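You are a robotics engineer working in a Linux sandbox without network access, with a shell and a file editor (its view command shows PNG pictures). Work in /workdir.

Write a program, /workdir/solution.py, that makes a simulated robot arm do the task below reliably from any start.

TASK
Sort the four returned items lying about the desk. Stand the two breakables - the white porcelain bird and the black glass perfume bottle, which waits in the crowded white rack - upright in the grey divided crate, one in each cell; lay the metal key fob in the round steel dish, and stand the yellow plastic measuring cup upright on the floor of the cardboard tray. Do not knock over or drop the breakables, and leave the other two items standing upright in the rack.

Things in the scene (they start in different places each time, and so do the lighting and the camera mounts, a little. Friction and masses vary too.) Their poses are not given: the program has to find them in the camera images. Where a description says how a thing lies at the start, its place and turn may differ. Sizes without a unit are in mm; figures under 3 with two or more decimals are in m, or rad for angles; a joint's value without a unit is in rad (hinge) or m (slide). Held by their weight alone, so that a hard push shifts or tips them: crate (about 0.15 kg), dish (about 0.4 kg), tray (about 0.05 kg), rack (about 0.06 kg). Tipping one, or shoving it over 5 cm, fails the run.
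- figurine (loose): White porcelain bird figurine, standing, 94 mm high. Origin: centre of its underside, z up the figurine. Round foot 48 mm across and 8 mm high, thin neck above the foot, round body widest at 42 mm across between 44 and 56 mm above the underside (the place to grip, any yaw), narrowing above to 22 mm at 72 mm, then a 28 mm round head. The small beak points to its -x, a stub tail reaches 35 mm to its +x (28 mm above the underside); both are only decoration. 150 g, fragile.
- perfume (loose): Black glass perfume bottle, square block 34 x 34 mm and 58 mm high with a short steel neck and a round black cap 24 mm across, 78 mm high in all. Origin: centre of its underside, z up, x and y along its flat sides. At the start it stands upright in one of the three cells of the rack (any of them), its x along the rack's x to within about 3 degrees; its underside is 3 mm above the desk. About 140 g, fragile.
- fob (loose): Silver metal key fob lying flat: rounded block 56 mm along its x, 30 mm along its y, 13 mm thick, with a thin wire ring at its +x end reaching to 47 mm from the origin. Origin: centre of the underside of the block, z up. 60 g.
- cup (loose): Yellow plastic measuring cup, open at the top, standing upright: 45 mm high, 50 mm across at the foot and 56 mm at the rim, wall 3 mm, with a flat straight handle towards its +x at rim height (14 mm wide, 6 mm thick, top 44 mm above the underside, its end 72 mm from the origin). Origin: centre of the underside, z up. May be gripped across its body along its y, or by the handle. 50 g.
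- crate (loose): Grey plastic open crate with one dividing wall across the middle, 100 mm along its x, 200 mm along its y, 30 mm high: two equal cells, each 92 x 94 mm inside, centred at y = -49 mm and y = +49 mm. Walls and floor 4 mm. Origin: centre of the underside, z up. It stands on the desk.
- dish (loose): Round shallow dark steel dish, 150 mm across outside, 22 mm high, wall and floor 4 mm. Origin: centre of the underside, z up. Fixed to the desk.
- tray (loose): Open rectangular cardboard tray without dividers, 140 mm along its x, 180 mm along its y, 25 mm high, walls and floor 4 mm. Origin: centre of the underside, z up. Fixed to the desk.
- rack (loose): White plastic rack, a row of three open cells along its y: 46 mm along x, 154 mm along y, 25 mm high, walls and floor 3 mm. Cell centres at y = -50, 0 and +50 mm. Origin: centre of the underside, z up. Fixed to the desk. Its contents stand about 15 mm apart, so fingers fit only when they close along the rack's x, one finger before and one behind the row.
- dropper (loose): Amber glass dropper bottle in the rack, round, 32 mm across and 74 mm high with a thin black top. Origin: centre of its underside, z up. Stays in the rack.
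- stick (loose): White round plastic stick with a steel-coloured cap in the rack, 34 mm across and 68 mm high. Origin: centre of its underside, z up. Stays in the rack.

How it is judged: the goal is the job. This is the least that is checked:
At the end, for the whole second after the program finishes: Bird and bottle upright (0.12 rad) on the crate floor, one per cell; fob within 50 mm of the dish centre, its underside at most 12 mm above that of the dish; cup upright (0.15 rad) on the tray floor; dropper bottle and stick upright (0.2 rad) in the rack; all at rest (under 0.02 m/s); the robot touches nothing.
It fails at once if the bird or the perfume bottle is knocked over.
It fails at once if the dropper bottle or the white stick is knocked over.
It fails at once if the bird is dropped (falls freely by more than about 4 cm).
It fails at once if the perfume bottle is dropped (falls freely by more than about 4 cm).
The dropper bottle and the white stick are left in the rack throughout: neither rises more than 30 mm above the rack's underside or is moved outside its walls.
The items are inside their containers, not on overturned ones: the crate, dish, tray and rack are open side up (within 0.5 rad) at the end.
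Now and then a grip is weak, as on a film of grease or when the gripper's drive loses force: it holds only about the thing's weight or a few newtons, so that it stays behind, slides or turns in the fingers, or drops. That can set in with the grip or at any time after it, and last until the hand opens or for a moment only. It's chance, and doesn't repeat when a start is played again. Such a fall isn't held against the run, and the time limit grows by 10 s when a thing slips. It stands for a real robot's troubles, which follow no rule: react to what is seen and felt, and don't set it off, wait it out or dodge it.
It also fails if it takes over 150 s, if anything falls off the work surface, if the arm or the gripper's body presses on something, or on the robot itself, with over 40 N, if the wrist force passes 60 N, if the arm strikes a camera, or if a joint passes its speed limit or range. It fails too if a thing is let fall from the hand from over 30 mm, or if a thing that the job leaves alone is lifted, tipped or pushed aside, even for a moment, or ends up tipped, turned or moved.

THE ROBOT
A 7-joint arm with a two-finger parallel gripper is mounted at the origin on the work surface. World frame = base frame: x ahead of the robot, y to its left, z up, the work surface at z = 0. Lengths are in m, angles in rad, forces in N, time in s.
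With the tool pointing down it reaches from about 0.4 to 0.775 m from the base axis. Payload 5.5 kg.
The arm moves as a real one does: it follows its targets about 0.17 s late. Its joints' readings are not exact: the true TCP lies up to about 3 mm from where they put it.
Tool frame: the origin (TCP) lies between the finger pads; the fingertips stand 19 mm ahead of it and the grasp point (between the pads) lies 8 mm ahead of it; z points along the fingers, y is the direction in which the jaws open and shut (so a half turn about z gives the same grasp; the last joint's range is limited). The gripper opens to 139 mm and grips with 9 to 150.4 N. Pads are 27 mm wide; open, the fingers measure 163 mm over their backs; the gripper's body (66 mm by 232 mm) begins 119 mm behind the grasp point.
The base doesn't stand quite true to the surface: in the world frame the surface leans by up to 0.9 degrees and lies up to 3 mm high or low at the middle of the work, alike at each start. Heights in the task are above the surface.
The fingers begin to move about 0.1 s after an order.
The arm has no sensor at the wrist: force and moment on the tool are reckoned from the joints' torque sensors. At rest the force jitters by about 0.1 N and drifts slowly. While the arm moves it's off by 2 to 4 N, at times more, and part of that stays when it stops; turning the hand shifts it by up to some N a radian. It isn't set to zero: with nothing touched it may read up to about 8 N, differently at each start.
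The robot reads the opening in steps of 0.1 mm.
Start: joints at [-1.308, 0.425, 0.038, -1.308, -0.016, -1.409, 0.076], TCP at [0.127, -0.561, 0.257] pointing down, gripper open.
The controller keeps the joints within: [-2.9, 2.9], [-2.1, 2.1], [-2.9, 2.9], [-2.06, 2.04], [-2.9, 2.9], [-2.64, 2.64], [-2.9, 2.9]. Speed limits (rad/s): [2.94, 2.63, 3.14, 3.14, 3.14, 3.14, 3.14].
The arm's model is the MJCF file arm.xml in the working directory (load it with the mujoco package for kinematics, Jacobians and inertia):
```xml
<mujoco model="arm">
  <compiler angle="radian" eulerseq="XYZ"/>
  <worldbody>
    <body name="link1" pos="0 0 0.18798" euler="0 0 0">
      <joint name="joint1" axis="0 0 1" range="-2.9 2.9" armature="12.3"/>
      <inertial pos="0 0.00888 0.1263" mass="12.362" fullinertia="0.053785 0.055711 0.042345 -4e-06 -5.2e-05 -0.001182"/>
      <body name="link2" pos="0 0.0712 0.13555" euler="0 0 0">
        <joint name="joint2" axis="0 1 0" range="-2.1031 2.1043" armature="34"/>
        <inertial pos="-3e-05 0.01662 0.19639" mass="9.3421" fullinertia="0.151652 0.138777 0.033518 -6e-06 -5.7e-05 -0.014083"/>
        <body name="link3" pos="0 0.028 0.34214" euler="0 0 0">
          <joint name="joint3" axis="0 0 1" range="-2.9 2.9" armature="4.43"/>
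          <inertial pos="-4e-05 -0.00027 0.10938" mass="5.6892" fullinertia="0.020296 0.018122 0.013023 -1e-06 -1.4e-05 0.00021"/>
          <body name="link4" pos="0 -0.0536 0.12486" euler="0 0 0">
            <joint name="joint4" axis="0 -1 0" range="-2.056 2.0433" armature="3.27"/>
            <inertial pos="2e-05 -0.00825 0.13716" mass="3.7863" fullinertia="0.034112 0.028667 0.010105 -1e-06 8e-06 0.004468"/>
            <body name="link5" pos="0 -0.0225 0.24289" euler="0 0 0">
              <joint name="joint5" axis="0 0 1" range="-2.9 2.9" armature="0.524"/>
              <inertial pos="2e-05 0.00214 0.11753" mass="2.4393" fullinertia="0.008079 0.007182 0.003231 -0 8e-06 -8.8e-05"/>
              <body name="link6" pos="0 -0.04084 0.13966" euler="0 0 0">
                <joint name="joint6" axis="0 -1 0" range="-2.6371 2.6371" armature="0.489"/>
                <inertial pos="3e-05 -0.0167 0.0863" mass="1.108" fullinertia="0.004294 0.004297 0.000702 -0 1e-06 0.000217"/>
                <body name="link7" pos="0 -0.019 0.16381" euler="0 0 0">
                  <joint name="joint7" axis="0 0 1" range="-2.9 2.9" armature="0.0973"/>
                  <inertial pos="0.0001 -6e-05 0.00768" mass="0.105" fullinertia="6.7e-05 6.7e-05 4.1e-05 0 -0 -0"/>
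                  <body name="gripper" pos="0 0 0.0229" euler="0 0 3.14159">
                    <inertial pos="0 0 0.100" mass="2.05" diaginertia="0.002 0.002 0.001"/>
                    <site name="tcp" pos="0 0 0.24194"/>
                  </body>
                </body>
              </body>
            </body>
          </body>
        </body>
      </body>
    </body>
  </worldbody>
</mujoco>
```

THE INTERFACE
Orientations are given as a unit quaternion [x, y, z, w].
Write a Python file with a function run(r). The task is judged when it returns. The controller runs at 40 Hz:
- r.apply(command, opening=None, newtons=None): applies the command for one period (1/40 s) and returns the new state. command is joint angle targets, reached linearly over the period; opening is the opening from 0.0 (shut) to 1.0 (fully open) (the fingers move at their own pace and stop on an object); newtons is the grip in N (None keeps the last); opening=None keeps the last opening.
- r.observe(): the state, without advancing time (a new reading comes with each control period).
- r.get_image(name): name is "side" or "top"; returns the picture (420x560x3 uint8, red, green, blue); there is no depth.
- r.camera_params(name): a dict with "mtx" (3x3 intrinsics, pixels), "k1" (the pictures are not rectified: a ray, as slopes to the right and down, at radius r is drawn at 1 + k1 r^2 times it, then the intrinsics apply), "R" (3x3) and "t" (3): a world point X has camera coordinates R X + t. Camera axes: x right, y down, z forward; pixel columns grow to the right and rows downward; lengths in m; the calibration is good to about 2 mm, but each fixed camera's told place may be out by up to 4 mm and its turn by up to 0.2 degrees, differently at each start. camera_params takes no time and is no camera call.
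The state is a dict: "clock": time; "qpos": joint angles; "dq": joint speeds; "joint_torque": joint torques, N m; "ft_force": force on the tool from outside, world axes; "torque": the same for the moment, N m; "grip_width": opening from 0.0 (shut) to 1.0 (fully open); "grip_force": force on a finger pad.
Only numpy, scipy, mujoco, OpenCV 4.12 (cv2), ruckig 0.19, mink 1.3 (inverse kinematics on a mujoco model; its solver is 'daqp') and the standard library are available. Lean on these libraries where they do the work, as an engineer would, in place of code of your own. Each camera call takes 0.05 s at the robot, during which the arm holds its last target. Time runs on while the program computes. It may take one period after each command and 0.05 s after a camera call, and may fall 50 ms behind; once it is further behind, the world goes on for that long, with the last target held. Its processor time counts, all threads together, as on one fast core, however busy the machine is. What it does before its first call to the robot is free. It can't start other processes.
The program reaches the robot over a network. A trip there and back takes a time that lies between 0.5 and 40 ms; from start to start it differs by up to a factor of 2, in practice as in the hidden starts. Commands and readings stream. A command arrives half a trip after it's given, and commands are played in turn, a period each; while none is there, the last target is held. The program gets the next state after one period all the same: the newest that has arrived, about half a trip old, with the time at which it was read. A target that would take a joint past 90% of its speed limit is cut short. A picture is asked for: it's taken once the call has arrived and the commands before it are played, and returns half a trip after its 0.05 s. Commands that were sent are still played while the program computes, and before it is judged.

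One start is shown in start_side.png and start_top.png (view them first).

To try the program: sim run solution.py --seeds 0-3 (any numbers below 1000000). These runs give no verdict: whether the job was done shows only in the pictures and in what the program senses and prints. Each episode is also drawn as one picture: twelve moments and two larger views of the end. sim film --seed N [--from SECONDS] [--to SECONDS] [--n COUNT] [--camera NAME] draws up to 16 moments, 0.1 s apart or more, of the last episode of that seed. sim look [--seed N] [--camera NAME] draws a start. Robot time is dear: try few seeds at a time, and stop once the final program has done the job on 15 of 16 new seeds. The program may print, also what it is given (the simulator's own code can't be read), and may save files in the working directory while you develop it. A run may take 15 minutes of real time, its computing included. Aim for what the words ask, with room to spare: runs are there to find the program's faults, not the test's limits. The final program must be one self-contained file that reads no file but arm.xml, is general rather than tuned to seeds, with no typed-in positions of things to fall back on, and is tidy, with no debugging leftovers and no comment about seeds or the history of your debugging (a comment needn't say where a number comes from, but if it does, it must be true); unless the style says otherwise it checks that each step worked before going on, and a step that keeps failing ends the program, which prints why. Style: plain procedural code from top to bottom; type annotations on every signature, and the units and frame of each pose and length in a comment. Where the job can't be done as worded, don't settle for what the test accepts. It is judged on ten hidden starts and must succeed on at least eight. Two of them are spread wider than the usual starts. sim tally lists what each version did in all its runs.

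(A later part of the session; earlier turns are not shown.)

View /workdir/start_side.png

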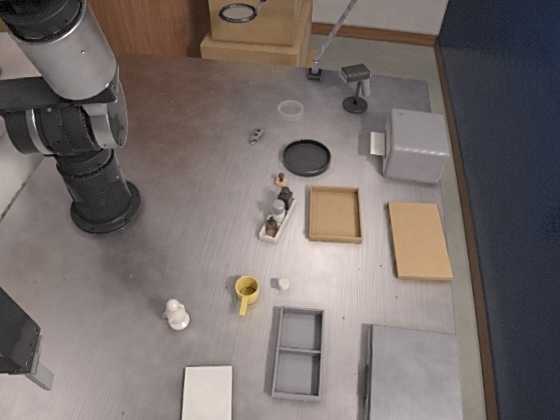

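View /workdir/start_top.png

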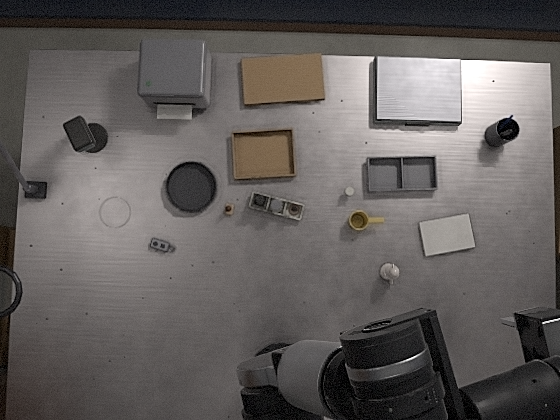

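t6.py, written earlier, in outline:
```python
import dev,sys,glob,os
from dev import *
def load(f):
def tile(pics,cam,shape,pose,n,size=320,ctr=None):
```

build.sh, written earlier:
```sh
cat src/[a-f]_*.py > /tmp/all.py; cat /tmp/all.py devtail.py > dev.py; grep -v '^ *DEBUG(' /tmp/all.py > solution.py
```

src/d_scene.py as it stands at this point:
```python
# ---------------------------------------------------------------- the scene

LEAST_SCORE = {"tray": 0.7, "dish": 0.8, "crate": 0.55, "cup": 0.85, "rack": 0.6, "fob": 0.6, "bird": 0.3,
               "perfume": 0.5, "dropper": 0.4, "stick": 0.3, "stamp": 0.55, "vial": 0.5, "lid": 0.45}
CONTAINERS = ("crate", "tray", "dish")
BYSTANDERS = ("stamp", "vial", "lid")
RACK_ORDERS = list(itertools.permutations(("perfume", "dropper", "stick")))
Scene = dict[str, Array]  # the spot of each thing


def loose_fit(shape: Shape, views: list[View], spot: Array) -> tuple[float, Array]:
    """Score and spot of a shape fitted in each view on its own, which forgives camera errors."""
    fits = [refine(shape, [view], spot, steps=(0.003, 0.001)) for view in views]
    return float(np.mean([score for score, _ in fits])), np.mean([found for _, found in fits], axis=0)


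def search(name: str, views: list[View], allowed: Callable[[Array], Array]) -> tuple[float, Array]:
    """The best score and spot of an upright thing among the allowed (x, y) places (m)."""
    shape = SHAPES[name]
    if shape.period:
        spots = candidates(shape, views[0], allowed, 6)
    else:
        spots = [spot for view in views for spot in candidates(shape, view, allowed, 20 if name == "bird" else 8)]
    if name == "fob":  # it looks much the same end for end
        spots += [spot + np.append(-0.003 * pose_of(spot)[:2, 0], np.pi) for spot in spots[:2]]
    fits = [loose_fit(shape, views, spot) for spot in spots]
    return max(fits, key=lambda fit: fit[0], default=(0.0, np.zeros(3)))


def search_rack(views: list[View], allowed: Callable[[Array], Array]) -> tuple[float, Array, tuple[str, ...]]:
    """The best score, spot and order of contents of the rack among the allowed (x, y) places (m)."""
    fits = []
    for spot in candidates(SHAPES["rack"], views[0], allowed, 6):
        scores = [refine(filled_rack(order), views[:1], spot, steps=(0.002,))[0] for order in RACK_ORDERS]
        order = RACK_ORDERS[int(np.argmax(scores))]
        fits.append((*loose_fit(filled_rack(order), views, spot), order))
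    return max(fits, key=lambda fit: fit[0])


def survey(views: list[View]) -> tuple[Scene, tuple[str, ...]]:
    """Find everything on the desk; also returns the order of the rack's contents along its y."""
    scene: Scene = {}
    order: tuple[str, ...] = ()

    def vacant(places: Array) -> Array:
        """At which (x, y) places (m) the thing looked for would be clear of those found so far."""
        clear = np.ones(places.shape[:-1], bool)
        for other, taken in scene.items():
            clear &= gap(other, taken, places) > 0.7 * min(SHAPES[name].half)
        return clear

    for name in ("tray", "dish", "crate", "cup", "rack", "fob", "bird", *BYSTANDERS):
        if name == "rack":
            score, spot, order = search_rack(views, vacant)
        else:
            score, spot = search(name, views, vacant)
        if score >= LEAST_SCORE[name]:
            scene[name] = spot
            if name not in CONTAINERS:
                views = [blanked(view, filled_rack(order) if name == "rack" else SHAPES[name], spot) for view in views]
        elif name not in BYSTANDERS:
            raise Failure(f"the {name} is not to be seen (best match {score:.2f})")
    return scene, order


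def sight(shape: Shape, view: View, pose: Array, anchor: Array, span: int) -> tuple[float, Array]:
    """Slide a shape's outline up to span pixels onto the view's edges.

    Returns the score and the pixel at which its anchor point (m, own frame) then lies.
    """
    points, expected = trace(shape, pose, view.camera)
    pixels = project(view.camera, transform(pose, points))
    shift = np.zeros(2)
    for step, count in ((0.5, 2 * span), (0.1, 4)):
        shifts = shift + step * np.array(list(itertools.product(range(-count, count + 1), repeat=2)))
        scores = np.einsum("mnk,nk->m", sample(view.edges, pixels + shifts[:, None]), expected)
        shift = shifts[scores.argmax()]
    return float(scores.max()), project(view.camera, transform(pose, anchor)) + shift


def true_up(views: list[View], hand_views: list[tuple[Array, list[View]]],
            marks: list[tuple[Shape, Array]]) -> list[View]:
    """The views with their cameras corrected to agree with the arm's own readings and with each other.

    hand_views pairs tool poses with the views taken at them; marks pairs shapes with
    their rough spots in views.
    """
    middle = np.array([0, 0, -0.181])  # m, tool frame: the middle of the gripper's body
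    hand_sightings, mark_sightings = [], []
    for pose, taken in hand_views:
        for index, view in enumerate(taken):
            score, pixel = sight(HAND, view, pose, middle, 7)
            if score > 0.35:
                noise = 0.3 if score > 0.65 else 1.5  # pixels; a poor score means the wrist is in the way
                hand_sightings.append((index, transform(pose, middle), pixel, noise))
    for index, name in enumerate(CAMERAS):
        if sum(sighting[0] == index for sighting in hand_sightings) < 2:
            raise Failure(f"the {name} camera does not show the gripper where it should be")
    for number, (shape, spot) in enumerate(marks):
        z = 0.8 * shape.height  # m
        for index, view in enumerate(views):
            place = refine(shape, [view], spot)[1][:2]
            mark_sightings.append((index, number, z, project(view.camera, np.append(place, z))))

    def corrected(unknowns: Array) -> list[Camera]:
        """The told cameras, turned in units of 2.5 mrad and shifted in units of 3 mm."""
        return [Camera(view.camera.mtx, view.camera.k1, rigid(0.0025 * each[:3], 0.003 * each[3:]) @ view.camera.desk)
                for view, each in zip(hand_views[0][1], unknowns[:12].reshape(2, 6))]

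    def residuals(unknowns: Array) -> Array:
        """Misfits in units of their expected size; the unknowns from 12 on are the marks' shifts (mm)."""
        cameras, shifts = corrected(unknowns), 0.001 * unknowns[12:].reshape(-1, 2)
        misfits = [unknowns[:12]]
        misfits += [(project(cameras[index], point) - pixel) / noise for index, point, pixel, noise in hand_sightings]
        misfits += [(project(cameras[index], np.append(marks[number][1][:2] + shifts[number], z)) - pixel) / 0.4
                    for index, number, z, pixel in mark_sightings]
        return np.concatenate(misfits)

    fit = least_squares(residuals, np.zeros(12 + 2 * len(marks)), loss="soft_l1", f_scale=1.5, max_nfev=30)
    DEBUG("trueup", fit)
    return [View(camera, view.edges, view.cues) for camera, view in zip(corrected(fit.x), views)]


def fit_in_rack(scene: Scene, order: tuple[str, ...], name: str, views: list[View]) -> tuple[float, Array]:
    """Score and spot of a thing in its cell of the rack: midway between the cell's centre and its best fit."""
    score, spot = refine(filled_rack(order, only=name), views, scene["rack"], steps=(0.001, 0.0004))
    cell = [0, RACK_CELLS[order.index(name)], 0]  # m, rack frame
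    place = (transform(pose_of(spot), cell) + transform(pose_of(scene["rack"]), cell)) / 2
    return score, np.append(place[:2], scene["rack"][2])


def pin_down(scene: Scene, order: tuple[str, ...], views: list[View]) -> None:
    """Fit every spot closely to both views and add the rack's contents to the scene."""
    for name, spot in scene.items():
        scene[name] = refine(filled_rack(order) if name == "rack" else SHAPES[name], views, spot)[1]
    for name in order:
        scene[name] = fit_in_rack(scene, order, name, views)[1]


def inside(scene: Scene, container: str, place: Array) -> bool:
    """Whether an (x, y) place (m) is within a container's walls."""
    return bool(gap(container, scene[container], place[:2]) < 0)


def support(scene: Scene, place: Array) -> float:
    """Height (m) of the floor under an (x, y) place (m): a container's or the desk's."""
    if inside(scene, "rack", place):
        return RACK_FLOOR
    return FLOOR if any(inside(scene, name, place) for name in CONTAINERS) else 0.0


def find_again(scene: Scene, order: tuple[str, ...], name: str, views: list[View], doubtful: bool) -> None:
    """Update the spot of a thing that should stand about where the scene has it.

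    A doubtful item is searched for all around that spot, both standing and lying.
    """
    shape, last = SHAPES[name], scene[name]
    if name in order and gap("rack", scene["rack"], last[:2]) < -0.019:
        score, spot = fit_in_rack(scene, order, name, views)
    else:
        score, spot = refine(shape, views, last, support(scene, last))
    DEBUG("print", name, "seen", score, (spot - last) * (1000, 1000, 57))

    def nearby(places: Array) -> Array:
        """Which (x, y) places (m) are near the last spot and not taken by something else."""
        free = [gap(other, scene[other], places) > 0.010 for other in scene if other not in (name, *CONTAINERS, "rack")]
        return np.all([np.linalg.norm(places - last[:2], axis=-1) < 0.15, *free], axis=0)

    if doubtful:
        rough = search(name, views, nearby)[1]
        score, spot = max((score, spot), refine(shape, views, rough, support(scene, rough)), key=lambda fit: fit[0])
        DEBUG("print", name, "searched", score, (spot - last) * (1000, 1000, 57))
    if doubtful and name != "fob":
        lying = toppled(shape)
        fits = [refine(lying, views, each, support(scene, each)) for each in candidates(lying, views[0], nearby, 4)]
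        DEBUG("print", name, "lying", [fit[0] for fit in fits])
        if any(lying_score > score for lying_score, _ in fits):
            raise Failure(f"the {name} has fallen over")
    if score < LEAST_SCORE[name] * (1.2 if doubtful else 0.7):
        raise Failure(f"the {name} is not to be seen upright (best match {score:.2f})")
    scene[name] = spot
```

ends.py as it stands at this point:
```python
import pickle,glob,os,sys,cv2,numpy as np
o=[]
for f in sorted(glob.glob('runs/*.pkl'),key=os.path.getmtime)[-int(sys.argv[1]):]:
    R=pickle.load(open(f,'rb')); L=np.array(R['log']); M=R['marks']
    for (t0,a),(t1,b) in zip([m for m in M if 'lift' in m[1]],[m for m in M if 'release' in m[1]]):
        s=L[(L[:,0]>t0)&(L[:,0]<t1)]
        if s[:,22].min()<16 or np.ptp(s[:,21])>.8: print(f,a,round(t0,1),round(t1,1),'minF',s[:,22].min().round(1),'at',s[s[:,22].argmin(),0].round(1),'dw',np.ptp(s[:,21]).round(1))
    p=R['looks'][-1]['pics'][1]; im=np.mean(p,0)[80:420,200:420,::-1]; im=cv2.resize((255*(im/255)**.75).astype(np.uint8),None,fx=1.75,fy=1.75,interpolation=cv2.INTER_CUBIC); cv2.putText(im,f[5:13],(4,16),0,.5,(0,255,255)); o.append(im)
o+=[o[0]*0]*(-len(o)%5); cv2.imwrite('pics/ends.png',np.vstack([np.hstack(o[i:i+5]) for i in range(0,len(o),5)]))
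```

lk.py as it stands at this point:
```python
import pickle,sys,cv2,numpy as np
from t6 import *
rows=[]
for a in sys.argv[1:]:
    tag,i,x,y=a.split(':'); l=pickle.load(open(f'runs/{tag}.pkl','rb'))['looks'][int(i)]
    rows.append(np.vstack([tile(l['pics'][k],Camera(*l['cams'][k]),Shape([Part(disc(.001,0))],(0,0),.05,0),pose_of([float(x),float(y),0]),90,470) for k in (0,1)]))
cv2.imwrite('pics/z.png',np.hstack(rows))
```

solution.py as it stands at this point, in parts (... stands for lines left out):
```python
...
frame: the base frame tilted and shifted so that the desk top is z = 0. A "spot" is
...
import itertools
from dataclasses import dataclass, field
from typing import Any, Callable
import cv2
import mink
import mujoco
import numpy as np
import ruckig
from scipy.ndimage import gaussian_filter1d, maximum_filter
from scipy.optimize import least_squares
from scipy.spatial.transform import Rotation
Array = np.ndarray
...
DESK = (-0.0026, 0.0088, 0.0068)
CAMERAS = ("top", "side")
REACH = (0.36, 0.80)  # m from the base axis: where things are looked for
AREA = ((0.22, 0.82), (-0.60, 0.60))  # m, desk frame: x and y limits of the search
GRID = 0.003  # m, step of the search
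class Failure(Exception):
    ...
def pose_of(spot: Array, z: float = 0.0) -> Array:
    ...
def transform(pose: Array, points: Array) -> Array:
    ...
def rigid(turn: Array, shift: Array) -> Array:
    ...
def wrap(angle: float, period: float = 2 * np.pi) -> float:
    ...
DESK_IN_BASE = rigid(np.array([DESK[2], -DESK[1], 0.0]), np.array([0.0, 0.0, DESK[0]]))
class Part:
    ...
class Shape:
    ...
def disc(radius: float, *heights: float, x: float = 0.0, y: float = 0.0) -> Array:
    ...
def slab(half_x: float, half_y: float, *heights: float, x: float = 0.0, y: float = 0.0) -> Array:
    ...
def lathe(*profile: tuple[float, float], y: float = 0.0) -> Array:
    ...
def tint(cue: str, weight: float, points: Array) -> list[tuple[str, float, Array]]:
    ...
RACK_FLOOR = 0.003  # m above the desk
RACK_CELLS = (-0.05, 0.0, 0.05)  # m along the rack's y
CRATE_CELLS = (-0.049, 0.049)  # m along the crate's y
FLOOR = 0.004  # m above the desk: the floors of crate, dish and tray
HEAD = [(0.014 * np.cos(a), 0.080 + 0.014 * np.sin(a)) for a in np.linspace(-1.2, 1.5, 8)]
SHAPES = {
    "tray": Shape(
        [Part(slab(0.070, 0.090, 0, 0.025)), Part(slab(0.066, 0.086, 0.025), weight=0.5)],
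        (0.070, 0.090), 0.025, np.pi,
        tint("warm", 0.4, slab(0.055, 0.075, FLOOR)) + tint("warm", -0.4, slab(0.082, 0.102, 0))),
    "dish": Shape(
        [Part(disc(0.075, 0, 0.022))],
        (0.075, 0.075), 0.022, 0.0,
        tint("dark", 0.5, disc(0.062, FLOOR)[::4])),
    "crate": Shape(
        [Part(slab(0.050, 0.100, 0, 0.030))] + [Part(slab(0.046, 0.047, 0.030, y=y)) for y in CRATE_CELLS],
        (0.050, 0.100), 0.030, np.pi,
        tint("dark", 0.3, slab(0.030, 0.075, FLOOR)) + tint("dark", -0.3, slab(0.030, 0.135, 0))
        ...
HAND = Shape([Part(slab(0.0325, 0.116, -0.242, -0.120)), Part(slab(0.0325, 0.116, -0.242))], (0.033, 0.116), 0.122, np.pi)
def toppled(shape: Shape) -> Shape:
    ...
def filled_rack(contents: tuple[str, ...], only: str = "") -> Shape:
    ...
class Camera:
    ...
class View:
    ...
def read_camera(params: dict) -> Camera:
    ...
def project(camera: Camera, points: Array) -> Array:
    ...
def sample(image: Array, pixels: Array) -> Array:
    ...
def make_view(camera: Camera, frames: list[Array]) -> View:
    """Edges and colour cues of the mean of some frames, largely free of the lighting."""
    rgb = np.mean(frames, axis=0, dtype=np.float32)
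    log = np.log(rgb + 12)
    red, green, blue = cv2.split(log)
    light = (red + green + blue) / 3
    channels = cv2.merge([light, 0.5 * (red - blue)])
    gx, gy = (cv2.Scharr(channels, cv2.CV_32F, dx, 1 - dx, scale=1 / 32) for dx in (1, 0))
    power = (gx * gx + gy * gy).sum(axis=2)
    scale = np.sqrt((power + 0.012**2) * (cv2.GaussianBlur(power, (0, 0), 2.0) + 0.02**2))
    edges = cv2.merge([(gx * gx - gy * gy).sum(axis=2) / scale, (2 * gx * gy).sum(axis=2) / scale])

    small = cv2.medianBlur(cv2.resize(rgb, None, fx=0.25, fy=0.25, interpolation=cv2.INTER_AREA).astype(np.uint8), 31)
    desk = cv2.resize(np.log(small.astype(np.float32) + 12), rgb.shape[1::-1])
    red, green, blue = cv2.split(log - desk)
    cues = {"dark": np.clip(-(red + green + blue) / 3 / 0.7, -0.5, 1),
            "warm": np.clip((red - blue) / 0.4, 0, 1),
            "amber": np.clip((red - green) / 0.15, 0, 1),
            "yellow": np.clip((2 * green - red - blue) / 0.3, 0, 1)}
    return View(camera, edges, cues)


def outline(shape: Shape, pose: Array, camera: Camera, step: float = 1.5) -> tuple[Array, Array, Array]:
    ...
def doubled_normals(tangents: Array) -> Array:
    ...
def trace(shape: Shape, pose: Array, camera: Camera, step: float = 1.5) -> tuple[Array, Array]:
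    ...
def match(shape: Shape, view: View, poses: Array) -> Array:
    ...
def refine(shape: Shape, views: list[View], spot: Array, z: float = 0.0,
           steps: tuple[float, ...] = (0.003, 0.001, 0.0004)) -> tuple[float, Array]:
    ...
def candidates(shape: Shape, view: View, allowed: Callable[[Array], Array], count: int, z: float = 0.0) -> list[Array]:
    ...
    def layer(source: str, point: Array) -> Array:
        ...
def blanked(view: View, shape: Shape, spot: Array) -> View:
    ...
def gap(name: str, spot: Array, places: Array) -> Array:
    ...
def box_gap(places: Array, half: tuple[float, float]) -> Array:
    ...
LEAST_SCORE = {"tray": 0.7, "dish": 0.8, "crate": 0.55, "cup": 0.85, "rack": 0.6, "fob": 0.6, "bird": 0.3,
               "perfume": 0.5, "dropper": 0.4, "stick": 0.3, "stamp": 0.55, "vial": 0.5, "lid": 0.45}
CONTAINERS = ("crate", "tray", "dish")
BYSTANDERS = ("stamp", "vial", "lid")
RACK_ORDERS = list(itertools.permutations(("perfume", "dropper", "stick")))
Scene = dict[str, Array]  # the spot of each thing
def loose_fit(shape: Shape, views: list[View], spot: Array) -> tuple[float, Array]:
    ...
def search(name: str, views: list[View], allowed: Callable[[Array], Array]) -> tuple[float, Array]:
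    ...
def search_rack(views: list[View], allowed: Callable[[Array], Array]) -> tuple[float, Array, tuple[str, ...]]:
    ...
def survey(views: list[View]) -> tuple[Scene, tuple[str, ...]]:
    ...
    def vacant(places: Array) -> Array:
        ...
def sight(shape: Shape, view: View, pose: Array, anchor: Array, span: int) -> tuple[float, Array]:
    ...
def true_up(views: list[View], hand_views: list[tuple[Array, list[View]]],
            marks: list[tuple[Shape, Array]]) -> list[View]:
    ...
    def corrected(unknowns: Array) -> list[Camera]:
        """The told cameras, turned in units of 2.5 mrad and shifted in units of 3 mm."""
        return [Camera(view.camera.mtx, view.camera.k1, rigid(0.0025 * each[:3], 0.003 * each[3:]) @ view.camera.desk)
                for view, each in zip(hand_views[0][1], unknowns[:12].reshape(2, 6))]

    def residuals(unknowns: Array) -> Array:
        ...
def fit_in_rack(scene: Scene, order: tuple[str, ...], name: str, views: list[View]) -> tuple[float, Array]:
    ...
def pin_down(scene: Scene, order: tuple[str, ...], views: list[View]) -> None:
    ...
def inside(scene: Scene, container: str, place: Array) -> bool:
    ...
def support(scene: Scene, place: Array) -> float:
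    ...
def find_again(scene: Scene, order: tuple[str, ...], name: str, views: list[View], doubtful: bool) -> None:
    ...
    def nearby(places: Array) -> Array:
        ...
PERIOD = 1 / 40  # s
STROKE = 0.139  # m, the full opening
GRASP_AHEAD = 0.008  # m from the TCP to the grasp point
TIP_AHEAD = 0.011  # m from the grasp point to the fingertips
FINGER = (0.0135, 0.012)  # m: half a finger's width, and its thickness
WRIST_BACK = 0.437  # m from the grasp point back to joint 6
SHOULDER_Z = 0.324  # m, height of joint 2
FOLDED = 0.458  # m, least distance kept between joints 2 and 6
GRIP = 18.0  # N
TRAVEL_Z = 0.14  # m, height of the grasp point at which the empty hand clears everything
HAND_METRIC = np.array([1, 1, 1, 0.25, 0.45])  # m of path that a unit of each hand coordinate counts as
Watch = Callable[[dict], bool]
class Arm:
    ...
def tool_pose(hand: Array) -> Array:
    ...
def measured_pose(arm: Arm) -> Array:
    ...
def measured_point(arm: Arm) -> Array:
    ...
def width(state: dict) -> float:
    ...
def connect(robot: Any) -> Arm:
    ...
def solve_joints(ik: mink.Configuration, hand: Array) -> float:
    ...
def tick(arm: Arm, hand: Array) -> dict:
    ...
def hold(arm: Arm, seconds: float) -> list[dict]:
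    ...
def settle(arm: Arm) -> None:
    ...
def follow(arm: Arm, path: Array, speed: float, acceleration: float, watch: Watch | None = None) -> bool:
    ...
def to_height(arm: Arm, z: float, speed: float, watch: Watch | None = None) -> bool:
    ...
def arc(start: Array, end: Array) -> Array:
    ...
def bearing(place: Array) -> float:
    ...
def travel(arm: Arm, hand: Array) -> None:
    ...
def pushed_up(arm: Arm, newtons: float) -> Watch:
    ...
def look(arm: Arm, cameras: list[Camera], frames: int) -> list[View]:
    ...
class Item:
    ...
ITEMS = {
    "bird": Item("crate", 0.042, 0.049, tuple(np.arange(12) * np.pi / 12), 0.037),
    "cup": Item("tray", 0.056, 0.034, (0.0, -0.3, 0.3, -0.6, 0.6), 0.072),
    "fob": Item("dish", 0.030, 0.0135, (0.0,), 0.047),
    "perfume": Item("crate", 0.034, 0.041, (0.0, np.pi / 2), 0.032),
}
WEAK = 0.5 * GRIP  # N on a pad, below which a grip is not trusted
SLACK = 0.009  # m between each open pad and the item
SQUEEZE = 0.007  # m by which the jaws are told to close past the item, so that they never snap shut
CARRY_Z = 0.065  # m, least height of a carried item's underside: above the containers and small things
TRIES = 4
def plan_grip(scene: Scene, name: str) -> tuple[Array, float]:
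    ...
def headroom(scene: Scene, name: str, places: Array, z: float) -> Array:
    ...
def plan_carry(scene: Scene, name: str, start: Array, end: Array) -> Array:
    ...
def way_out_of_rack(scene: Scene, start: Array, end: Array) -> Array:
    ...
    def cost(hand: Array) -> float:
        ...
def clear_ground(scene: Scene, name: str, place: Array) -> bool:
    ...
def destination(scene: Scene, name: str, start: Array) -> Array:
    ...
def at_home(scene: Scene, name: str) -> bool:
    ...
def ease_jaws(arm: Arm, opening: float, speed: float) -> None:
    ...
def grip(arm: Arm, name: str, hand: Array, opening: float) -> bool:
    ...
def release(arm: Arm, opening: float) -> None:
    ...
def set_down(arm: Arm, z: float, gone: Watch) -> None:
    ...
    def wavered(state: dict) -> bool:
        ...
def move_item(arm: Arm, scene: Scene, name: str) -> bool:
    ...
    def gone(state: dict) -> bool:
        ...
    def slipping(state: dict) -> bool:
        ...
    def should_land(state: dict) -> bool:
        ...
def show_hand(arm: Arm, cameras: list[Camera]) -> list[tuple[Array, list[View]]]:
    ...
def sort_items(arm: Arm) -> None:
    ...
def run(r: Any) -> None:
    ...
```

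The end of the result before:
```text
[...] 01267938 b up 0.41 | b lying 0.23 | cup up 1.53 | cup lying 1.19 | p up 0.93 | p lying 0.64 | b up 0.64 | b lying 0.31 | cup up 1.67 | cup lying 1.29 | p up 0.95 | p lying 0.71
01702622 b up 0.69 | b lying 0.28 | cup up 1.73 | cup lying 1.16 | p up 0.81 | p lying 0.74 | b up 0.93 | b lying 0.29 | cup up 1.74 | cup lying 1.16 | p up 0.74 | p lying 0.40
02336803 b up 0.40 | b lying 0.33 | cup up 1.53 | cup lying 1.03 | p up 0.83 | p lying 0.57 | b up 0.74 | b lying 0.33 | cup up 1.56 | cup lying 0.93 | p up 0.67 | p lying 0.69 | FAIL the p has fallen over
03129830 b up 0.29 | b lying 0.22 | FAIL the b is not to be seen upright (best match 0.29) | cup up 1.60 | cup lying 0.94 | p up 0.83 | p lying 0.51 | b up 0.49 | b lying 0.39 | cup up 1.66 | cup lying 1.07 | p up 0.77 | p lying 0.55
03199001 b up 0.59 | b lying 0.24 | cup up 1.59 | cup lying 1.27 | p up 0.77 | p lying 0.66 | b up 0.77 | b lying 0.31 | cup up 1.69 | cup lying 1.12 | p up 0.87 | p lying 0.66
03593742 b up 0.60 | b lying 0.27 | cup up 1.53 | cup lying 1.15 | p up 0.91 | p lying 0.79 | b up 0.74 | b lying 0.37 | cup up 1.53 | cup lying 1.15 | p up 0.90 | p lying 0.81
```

```bash
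cd /workdir; python - <<'E'
def sub(f,a,b):
    s=open(f).read(); assert s.count(a)==1,(f,a); open(f,'w').write(s.replace(a,b))
f='src/d_scene.py'
sub(f,'"bird": 0.3,','"bird": 0.24,')
sub(f,"lying_score > score for","lying_score > score + 0.1 for")
sub(f,"(1.2 if doubtful else 0.7)","(1.0 if doubtful else 0.7)")
sub(f,'''        score, spot = max((score, spot), refine(shape, views, rough, support(scene, rough)), key=lambda fit: fit[0])
''','''        elsewhere = refine(shape, views, rough, support(scene, rough))
        if elsewhere[0] > score + 0.04:
            score, spot = elsewhere
''')
E
sh build.sh; cat > t8.py <<'E'
import dev,glob
from t6 import *
dev.DEBUG=lambda *a:0
_s=dev.search; out=[]
def S(name,views,allowed):
    r=_s(name,views,allowed)
    if name in('bird','crate','fob','tray','dish','cup'):
        r2=_s(name,views,lambda P: allowed(P)&(np.linalg.norm(P-r[1][:2],axis=-1)>.035)); out.append(f'{name} {r[0]:.2f}/{r2[0]:.2f}')
    return r
dev.search=S
rows=[]
def go(V,P,nm):
    out.clear(); sc,order=survey(V); print(nm,' '.join(out))
    if float(out[-1].split()[1].split('/')[0])<.5 and nm[0]=='r':
        sp=refine(SHAPES['bird'],V,sc['bird'])[1]; rows.append(np.vstack([tile(P[k],V[k].camera,SHAPES['bird'],pose_of(sp),50,260) for k in (0,1)]))
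for f in sorted(glob.glob('runs/*.pkl')):
    R=pickle.load(open(f,'rb')); l=R['looks'][0]; go([make_view(Camera(*c),p) for c,p in zip(R['looks'][-1]['cams'],l['pics'])],l['pics'],f[:13])
for f in sorted(glob.glob('data/cap*'))[3:]:
    d=pickle.load(open(f,'rb')); go([make_view(read_camera(d[k+'_p']),d[k]) for k in CAMERAS],None,'cap')
cv2.imwrite('pics/z.png',np.hstack(rows))
E
python t8.py
```

View /workdir/pics/z.png

```text
runs/00045209 tray 1.31/0.54 dish 1.56/0.53 crate 1.02/0.66 cup 1.64/0.87 fob 1.08/0.47 bird 0.47/0.31
runs/00131355 tray 1.39/0.60 dish 1.49/0.53 crate 1.16/0.65 cup 1.52/0.80 fob 1.07/0.42 bird 0.65/0.36
runs/00485831 tray 1.20/0.51 dish 1.57/0.45 crate 1.06/0.59 cup 1.70/0.73 fob 1.03/0.50 bird 0.52/0.30
runs/00714275 tray 1.26/0.61 dish 1.64/0.63 crate 1.12/0.59 cup 1.60/0.84 fob 1.27/0.49 bird 0.34/0.25
runs/01132576 tray 1.43/0.74 dish 1.61/0.58 crate 1.11/0.74 cup 1.55/0.76 fob 0.99/0.50 bird 0.48/0.26
runs/01138383 tray 1.42/0.61 dish 1.62/0.62 crate 1.21/0.61 cup 1.59/0.82 fob 1.21/0.57 bird 0.46/0.26
runs/01267938 tray 1.30/0.63 dish 1.57/0.55 crate 1.13/0.64 cup 1.57/0.70 fob 1.01/0.48 bird 0.47/0.30
runs/01702622 tray 1.26/0.56 dish 1.69/0.43 crate 0.94/0.58 cup 1.74/0.70 fob 1.07/0.54 bird 0.74/0.32
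runs/02336803 tray 1.35/0.58 dish 1.66/0.67 crate 1.21/0.65 cup 1.53/0.83 fob 1.06/0.46 bird 0.45/0.30
runs/02727870 tray 1.28/0.63 dish 1.57/0.51 crate 1.04/0.56 cup 1.54/0.69 fob 1.10/0.53 bird 0.54/0.29
runs/03129830 tray 1.40/0.66 dish 1.46/0.60 crate 1.12/0.61 cup 1.61/0.78 fob 1.12/0.43 bird 0.31/0.31
runs/03199001 tray 1.28/0.59 dish 1.56/0.57 crate 1.03/0.59 cup 1.59/0.69 fob 1.08/0.44 bird 0.65/0.32
runs/03593742 tray 1.33/0.61 dish 1.47/0.55 crate 1.20/0.63 cup 1.56/0.69 fob 1.16/0.58 bird 0.63/0.31
cap tray 1.30/0.62 dish 1.71/0.52 crate 1.06/0.61 cup 1.51/0.75 fob 1.20/0.40 bird 0.69/0.25
cap tray 1.42/0.64 dish 1.58/0.56 crate 1.10/0.62 cup 1.53/0.78 fob 1.18/0.48 bird 0.59/0.33
cap tray 1.41/0.57 dish 1.54/0.62 crate 1.11/0.76 cup 1.51/0.70 fob 1.05/0.37 bird 0.42/0.31
cap tray 1.35/0.60 dish 1.61/0.55 crate 1.14/0.62 cup 1.54/0.75 fob 1.06/0.47 bird 0.52/0.29
cap tray 1.31/0.54 dish 1.70/0.63 crate 1.16/0.61 cup 1.60/0.76 fob 1.02/0.47 bird 0.47/0.36
cap tray 1.22/0.63 dish 1.71/0.60 crate 1.19/0.64 cup 1.48/0.70 fob 1.09/0.49 bird 0.52/0.27
cap tray 1.05/0.57 dish 1.70/0.54 crate 1.07/0.67 cup 1.34/0.52 fob 1.05/0.56 bird 0.68/0.37
cap tray 1.25/0.52 dish 1.62/0.58 crate 1.10/0.62 cup 1.44/0.54 fob 0.95/0.46 bird 0.51/0.27
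cap tray 1.37/0.69 dish 1.71/0.47 crate 1.05/0.54 cup 1.42/0.78 fob 1.09/0.46 bird 0.65/0.27
cap tray 1.43/0.80 dish 1.58/0.54 crate 1.20/0.64 cup 1.49/0.73 fob 1.23/0.51 bird 0.56/0.36
cap tray 1.47/0.71 dish 1.72/0.53 crate 1.18/0.72 cup 1.57/0.84 fob 1.23/0.49 bird 0.69/0.28
cap tray 1.15/0.53 dish 1.59/0.47 crate 0.85/0.54 cup 1.72/0.65 fob 1.21/0.41 bird 0.79/0.31
cap tray 1.31/0.60 dish 1.61/0.53 crate 1.03/0.73 cup 1.69/0.71 fob 1.14/0.55 bird 0.76/0.32
cap tray 1.30/0.61 dish 1.57/0.76 crate 1.09/0.70 cup 1.69/0.69 fob 1.02/0.58 bird 0.90/0.30
cap tray 1.39/0.68 dish 1.62/0.56 crate 1.07/0.57 cup 1.49/0.77 fob 1.16/0.35 bird 0.46/0.38
cap tray 1.32/0.54 dish 1.63/0.56 crate 0.96/0.52 cup 1.72/0.81 fob 1.10/0.40 bird 0.48/0.29
cap tray 1.37/0.59 dish 1.53/0.50 crate 1.14/0.68 cup 1.42/0.73 fob 1.07/0.59 bird 0.68/0.25
cap tray 1.16/0.53 dish 1.64/0.56 crate 1.09/0.65 cup 1.50/0.66 fob 1.11/0.50 bird 0.55/0.30
cap tray 1.26/0.57 dish 1.52/0.56 crate 0.95/0.52 cup 1.55/0.73 fob 1.00/0.50 bird 0.47/0.26
cap tray 1.34/0.53 dish 1.64/0.67 crate 1.06/0.65 cup 1.51/0.70 fob 1.11/0.45 bird 0.50/0.28
cap tray 1.42/0.69 dish 1.66/0.51 crate 1.08/0.63 cup 1.62/0.75 fob 1.13/0.44 bird 0.53/0.26
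cap tray 1.36/0.79 dish 1.38/0.52 crate 1.14/0.58 cup 1.40/0.65 fob 0.77/0.46 bird 0.47/0.36
cap tray 1.32/0.66 dish 1.71/0.56 crate 1.17/0.60 cup 1.46/0.72 fob 1.08/0.46 bird 0.49/0.28
cap tray 1.20/0.61 dish 1.71/0.52 crate 0.94/0.65 cup 1.54/0.78 fob 1.06/0.50 bird 0.75/0.29
cap tray 1.36/0.69 dish 1.58/0.49 crate 1.13/0.61 cup 1.53/0.81 fob 1.09/0.46 bird 0.53/0.28
```

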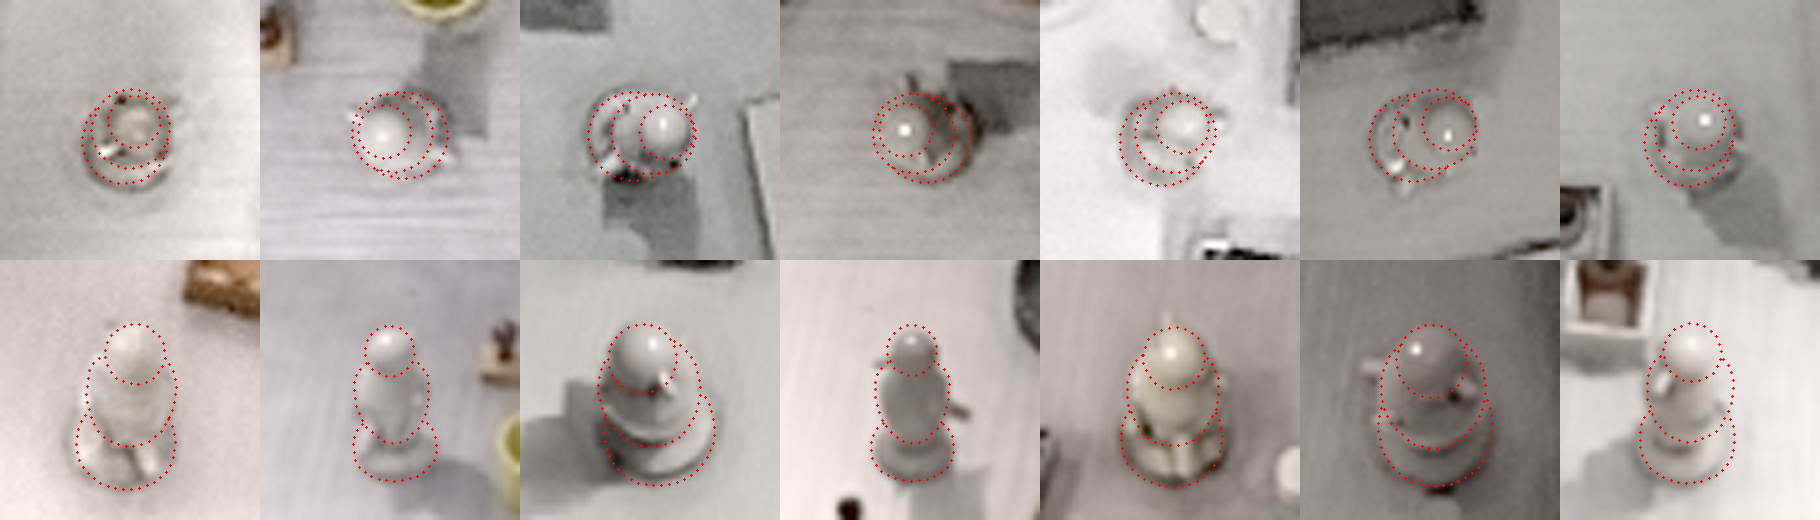

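```bash
cd /workdir; cat > t9.py <<'E'
import dev,glob,inspect
from t6 import *
dev.DEBUG=lambda *a:0
src=inspect.getsource(dev.true_up).replace("< 2:","< 0:").replace("hand_views[0][1]","views"); ns=dict(vars(dev)); exec(src,ns)
sets=[]
for f in sorted(glob.glob('runs/*.pkl')):
    R=pickle.load(open(f,'rb')); sets.append((R['looks'][-1]['cams'],R['looks'][0]['pics'],R['scene'],R['order']))
for f in sorted(glob.glob('data/cap*'))[3:]:
    d=pickle.load(open(f,'rb')); V=[make_view(read_camera(d[k+'_p']),d[k]) for k in CAMERAS]; sc,order=survey(V)
    V=ns['true_up'](V,[],[(filled_rack(order), sc["rack"])] + [(SHAPES[n], sc[n]) for n in ("fob", "cup", "dish")]); pin_down(sc,order,V)
    sets.append(([(v.camera.mtx,v.camera.k1,v.camera.desk) for v in V],[d[k] for k in CAMERAS],sc,order))
pickle.dump(sets,open('probe/sets.pkl','wb'))
E
python t9.py; cat > t10.py <<'E'
import dev,glob,inspect,multiprocessing as mp
from t6 import *
dev.DEBUG=lambda *a:0
sets=pickle.load(open('probe/sets.pkl','rb'))
def mk(f1,f2,sg):
    src=inspect.getsource(dev.make_view).replace("0.012**2",f"{f1}**2").replace("0.02**2",f"{f2}**2").replace("(0, 0), 2.0",f"(0, 0), {sg}"); ns=dict(vars(dev)); exec(src,ns); return ns['make_view']
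def one(a):
    i,par=a; cams,pics,sc,order=sets[i]; V=[mk(*par)(Camera(*c),p) for c,p in zip(cams,pics)]
    for n in ('cup','rack','fob'): V=[blanked(v,filled_rack(order) if n=='rack' else SHAPES[n],sc[n]) for v in V]
    al=lambda P: np.all([gap(n,sc[n],P)>.017 for n in ('tray','dish','crate','cup','rack','fob')],axis=0)
    sh=SHAPES['bird']; cs=[c for v in V for c in candidates(sh,v,al,20)]
    o=[]
    for c in cs:
        s,sp=refine(sh,V,c,steps=(.003,.001)); o.append((s,*[match(sh,v,pose_of(sp)[None])[0] for v in V],np.linalg.norm(sp[:2]-sc['bird'][:2]),*sp[:2]))
    return np.array(o)
if __name__=='__main__':
  with mp.Pool(4) as P:
    for par in [(.012,.02,2.),(.006,.01,2.),(.004,.006,2.),(.004,.006,1.2),(.006,.006,4.),(.003,.003,2.)]:
        O=P.map(one,[(i,par) for i in range(len(sets))])
        for nm,f in (('mean',lambda o:o[:,0]),('min',lambda o:o[:,1:3].min(1)),('mix',lambda o:(o[:,0]+o[:,1:3].min(1))/2)):
            T=np.array([(f(o)[o[:,3]<.012].max(initial=0),f(o)[o[:,3]>.02].max()) for o in O]); print(par,nm,'ratio',np.sort(T[:,0]/T[:,1])[:6].round(2),'true min',T[:,0].min().round(2),'false max',T[:,1].max().round(2))
        if par[0]==.012:
            for o,s in zip(O,sets):
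                b=o[o[:,3]>.02]; b=b[b[:,0].argmax()]; t=o[o[:,3]<.012]; print(t[t[:,0].argmax()][:3].round(2),b.round(2),[n for n in s[2] if gap(n,s[2][n],b[4:])<.035])
E
OMP_NUM_THREADS=1 python t10.py
```

```text
(0.012, 0.02, 2.0) mean ratio [1.13 1.29 1.29 1.29 1.45 1.45] true min 0.29 false max 0.36
(0.012, 0.02, 2.0) min ratio [0.93 1.13 1.18 1.25 1.25 1.26] true min 0.25 false max 0.33
(0.012, 0.02, 2.0) mix ratio [1.12 1.2  1.27 1.39 1.4  1.45] true min 0.28 false max 0.34
[0.42 0.45 0.38] [ 0.29  0.32  0.25  0.21  0.57 -0.31] ['crate']
[0.59 0.56 0.63] [ 0.32  0.53  0.12  0.06  0.6  -0.15] ['vial']
[0.48 0.36 0.61] [ 0.26  0.35  0.17  0.3   0.48 -0.42] []
[0.32 0.25 0.38] [ 0.25  0.36  0.14  0.38  0.53 -0.15] ['vial']
[0.43 0.45 0.4 ] [ 0.25  0.3   0.21  0.31  0.7  -0.16] ['vial']
[0.39 0.3  0.48] [ 0.26  0.21  0.3   0.66  0.48 -0.43] []
[0.41 0.48 0.34] [ 0.27  0.26  0.29  0.06  0.61 -0.19] ['vial']
[0.68 0.58 0.78] [0.24 0.23 0.24 0.92 0.43 0.58] ['lid']
[0.39 0.33 0.46] [0.27 0.12 0.42 0.62 0.73 0.21] []
[0.47 0.54 0.41] [ 0.26  0.28  0.24  0.38  0.58 -0.16] ['cup', 'vial']
[0.29 0.31 0.27] [0.25 0.29 0.21 0.36 0.75 0.23] []
[0.58 0.48 0.69] [ 0.26  0.28  0.24  0.58  0.51 -0.21] []
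[0.6  0.7  0.51] [ 0.29  0.27  0.3   0.06  0.48 -0.42] ['bird']
[0.69 0.54 0.85] [ 0.21  0.12  0.31  0.58  0.58 -0.17] ['crate', 'vial']
[0.56 0.48 0.64] [ 0.3   0.32  0.27  0.07  0.48 -0.32] []
[0.37 0.39 0.36] [ 0.25  0.33  0.17  0.29  0.39 -0.43] []
[0.43 0.29 0.57] [0.25 0.08 0.41 0.32 0.73 0.21] []
[0.45 0.37 0.53] [ 0.35  0.4   0.3   0.44  0.49 -0.42] []
[0.45 0.26 0.63] [0.26 0.22 0.29 0.37 0.71 0.34] ['tray']
[0.6  0.44 0.76] [ 0.36  0.22  0.5   0.1   0.57 -0.13] ['crate', 'vial']
[0.44 0.44 0.45] [ 0.25  0.36  0.14  0.09  0.57 -0.18] ['crate', 'vial']
[0.57 0.56 0.58] [ 0.25  0.27  0.22  0.27  0.62 -0.13] ['vial']
[0.56 0.4  0.72] [ 0.26  0.28  0.25  0.06  0.49 -0.1 ] ['bird']
[0.62 0.38 0.86] [0.27 0.27 0.27 0.05 0.46 0.44] ['bird', 'lid']
[0.72 0.44 0.99] [0.3  0.2  0.4  0.05 0.46 0.17] ['crate', 'bird']
[0.63 0.27 0.98] [ 0.27  0.33  0.21  0.45  0.57 -0.13] ['vial']
[0.78 0.49 1.07] [ 0.22  0.27  0.18  0.45  0.54 -0.18] ['vial']
[0.45 0.31 0.58] [ 0.34  0.35  0.33  0.03  0.48 -0.07] ['bird']
[0.44 0.45 0.44] [ 0.27  0.34  0.21  0.29  0.53 -0.08] ['vial']
[0.58 0.58 0.58] [ 0.24  0.24  0.24  0.29  0.77 -0.06] ['tray']
[0.51 0.33 0.71] [0.25 0.41 0.09 0.04 0.44 0.13] ['bird']
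[0.46 0.38 0.55] [ 0.27  0.4   0.13  0.07  0.56 -0.1 ] ['vial']
[0.48 0.26 0.7 ] [ 0.27  0.37  0.17  0.49  0.51 -0.17] ['vial']
[0.52 0.32 0.73] [ 0.25  0.42  0.07  0.31  0.49 -0.06] ['vial']
[0.54 0.5  0.59] [ 0.3   0.54  0.06  0.51  0.7  -0.2 ] ['vial']
[0.42 0.26 0.58] [ 0.25  0.22  0.28  0.49  0.49 -0.45] []
[0.62 0.56 0.68] [0.29 0.17 0.4  0.26 0.73 0.22] []
[0.49 0.54 0.44] [ 0.23  0.34  0.13  0.24  0.39 -0.43] []
(0.006, 0.01, 2.0) mean ratio [1.11 1.23 1.28 1.33 1.33 1.34] true min 0.3 false max 0.37
(0.006, 0.01, 2.0) min ratio [0.93 1.06 1.1  1.17 1.19 1.23] true min 0.26 false max 0.34
(0.006, 0.01, 2.0) mix ratio [1.1  1.11 1.32 1.32 1.33 1.34] true min 0.29 false max 0.35
(0.004, 0.006, 2.0) mean ratio [1.07 1.21 1.26 1.27 1.29 1.31] true min 0.31 false max 0.38
(0.004, 0.006, 2.0) min ratio [0.93 1.   1.04 1.06 1.12 1.16] true min 0.26 false max 0.34
(0.004, 0.006, 2.0) mix ratio [1.06 1.1  1.28 1.28 1.28 1.31] true min 0.3 false max 0.35
(0.004, 0.006, 1.2) mean ratio [1.13 1.19 1.2  1.24 1.24 1.27] true min 0.32 false max 0.34
(0.004, 0.006, 1.2) min ratio [0.96 0.98 1.01 1.07 1.17 1.18] true min 0.24 false max 0.31
(0.004, 0.006, 1.2) mix ratio [1.1  1.11 1.17 1.21 1.26 1.28] true min 0.28 false max 0.32
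(0.006, 0.006, 4.0) mean ratio [0.95 1.15 1.26 1.28 1.32 1.36] true min 0.31 false max 0.47
(0.006, 0.006, 4.0) min ratio [0.73 0.96 1.02 1.04 1.05 1.08] true min 0.24 false max 0.42
(0.006, 0.006, 4.0) mix ratio [1.   1.   1.14 1.19 1.23 1.25] true min 0.3 false max 0.44
(0.003, 0.003, 2.0) mean ratio [1.05 1.19 1.19 1.27 1.27 1.28] true min 0.31 false max 0.38
(0.003, 0.003, 2.0) min ratio [0.93 0.99 0.99 1.02 1.09 1.09] true min 0.27 false max 0.34
(0.003, 0.003, 2.0) mix ratio [1.07 1.09 1.1  1.24 1.27 1.28] true min 0.3 false max 0.35
```

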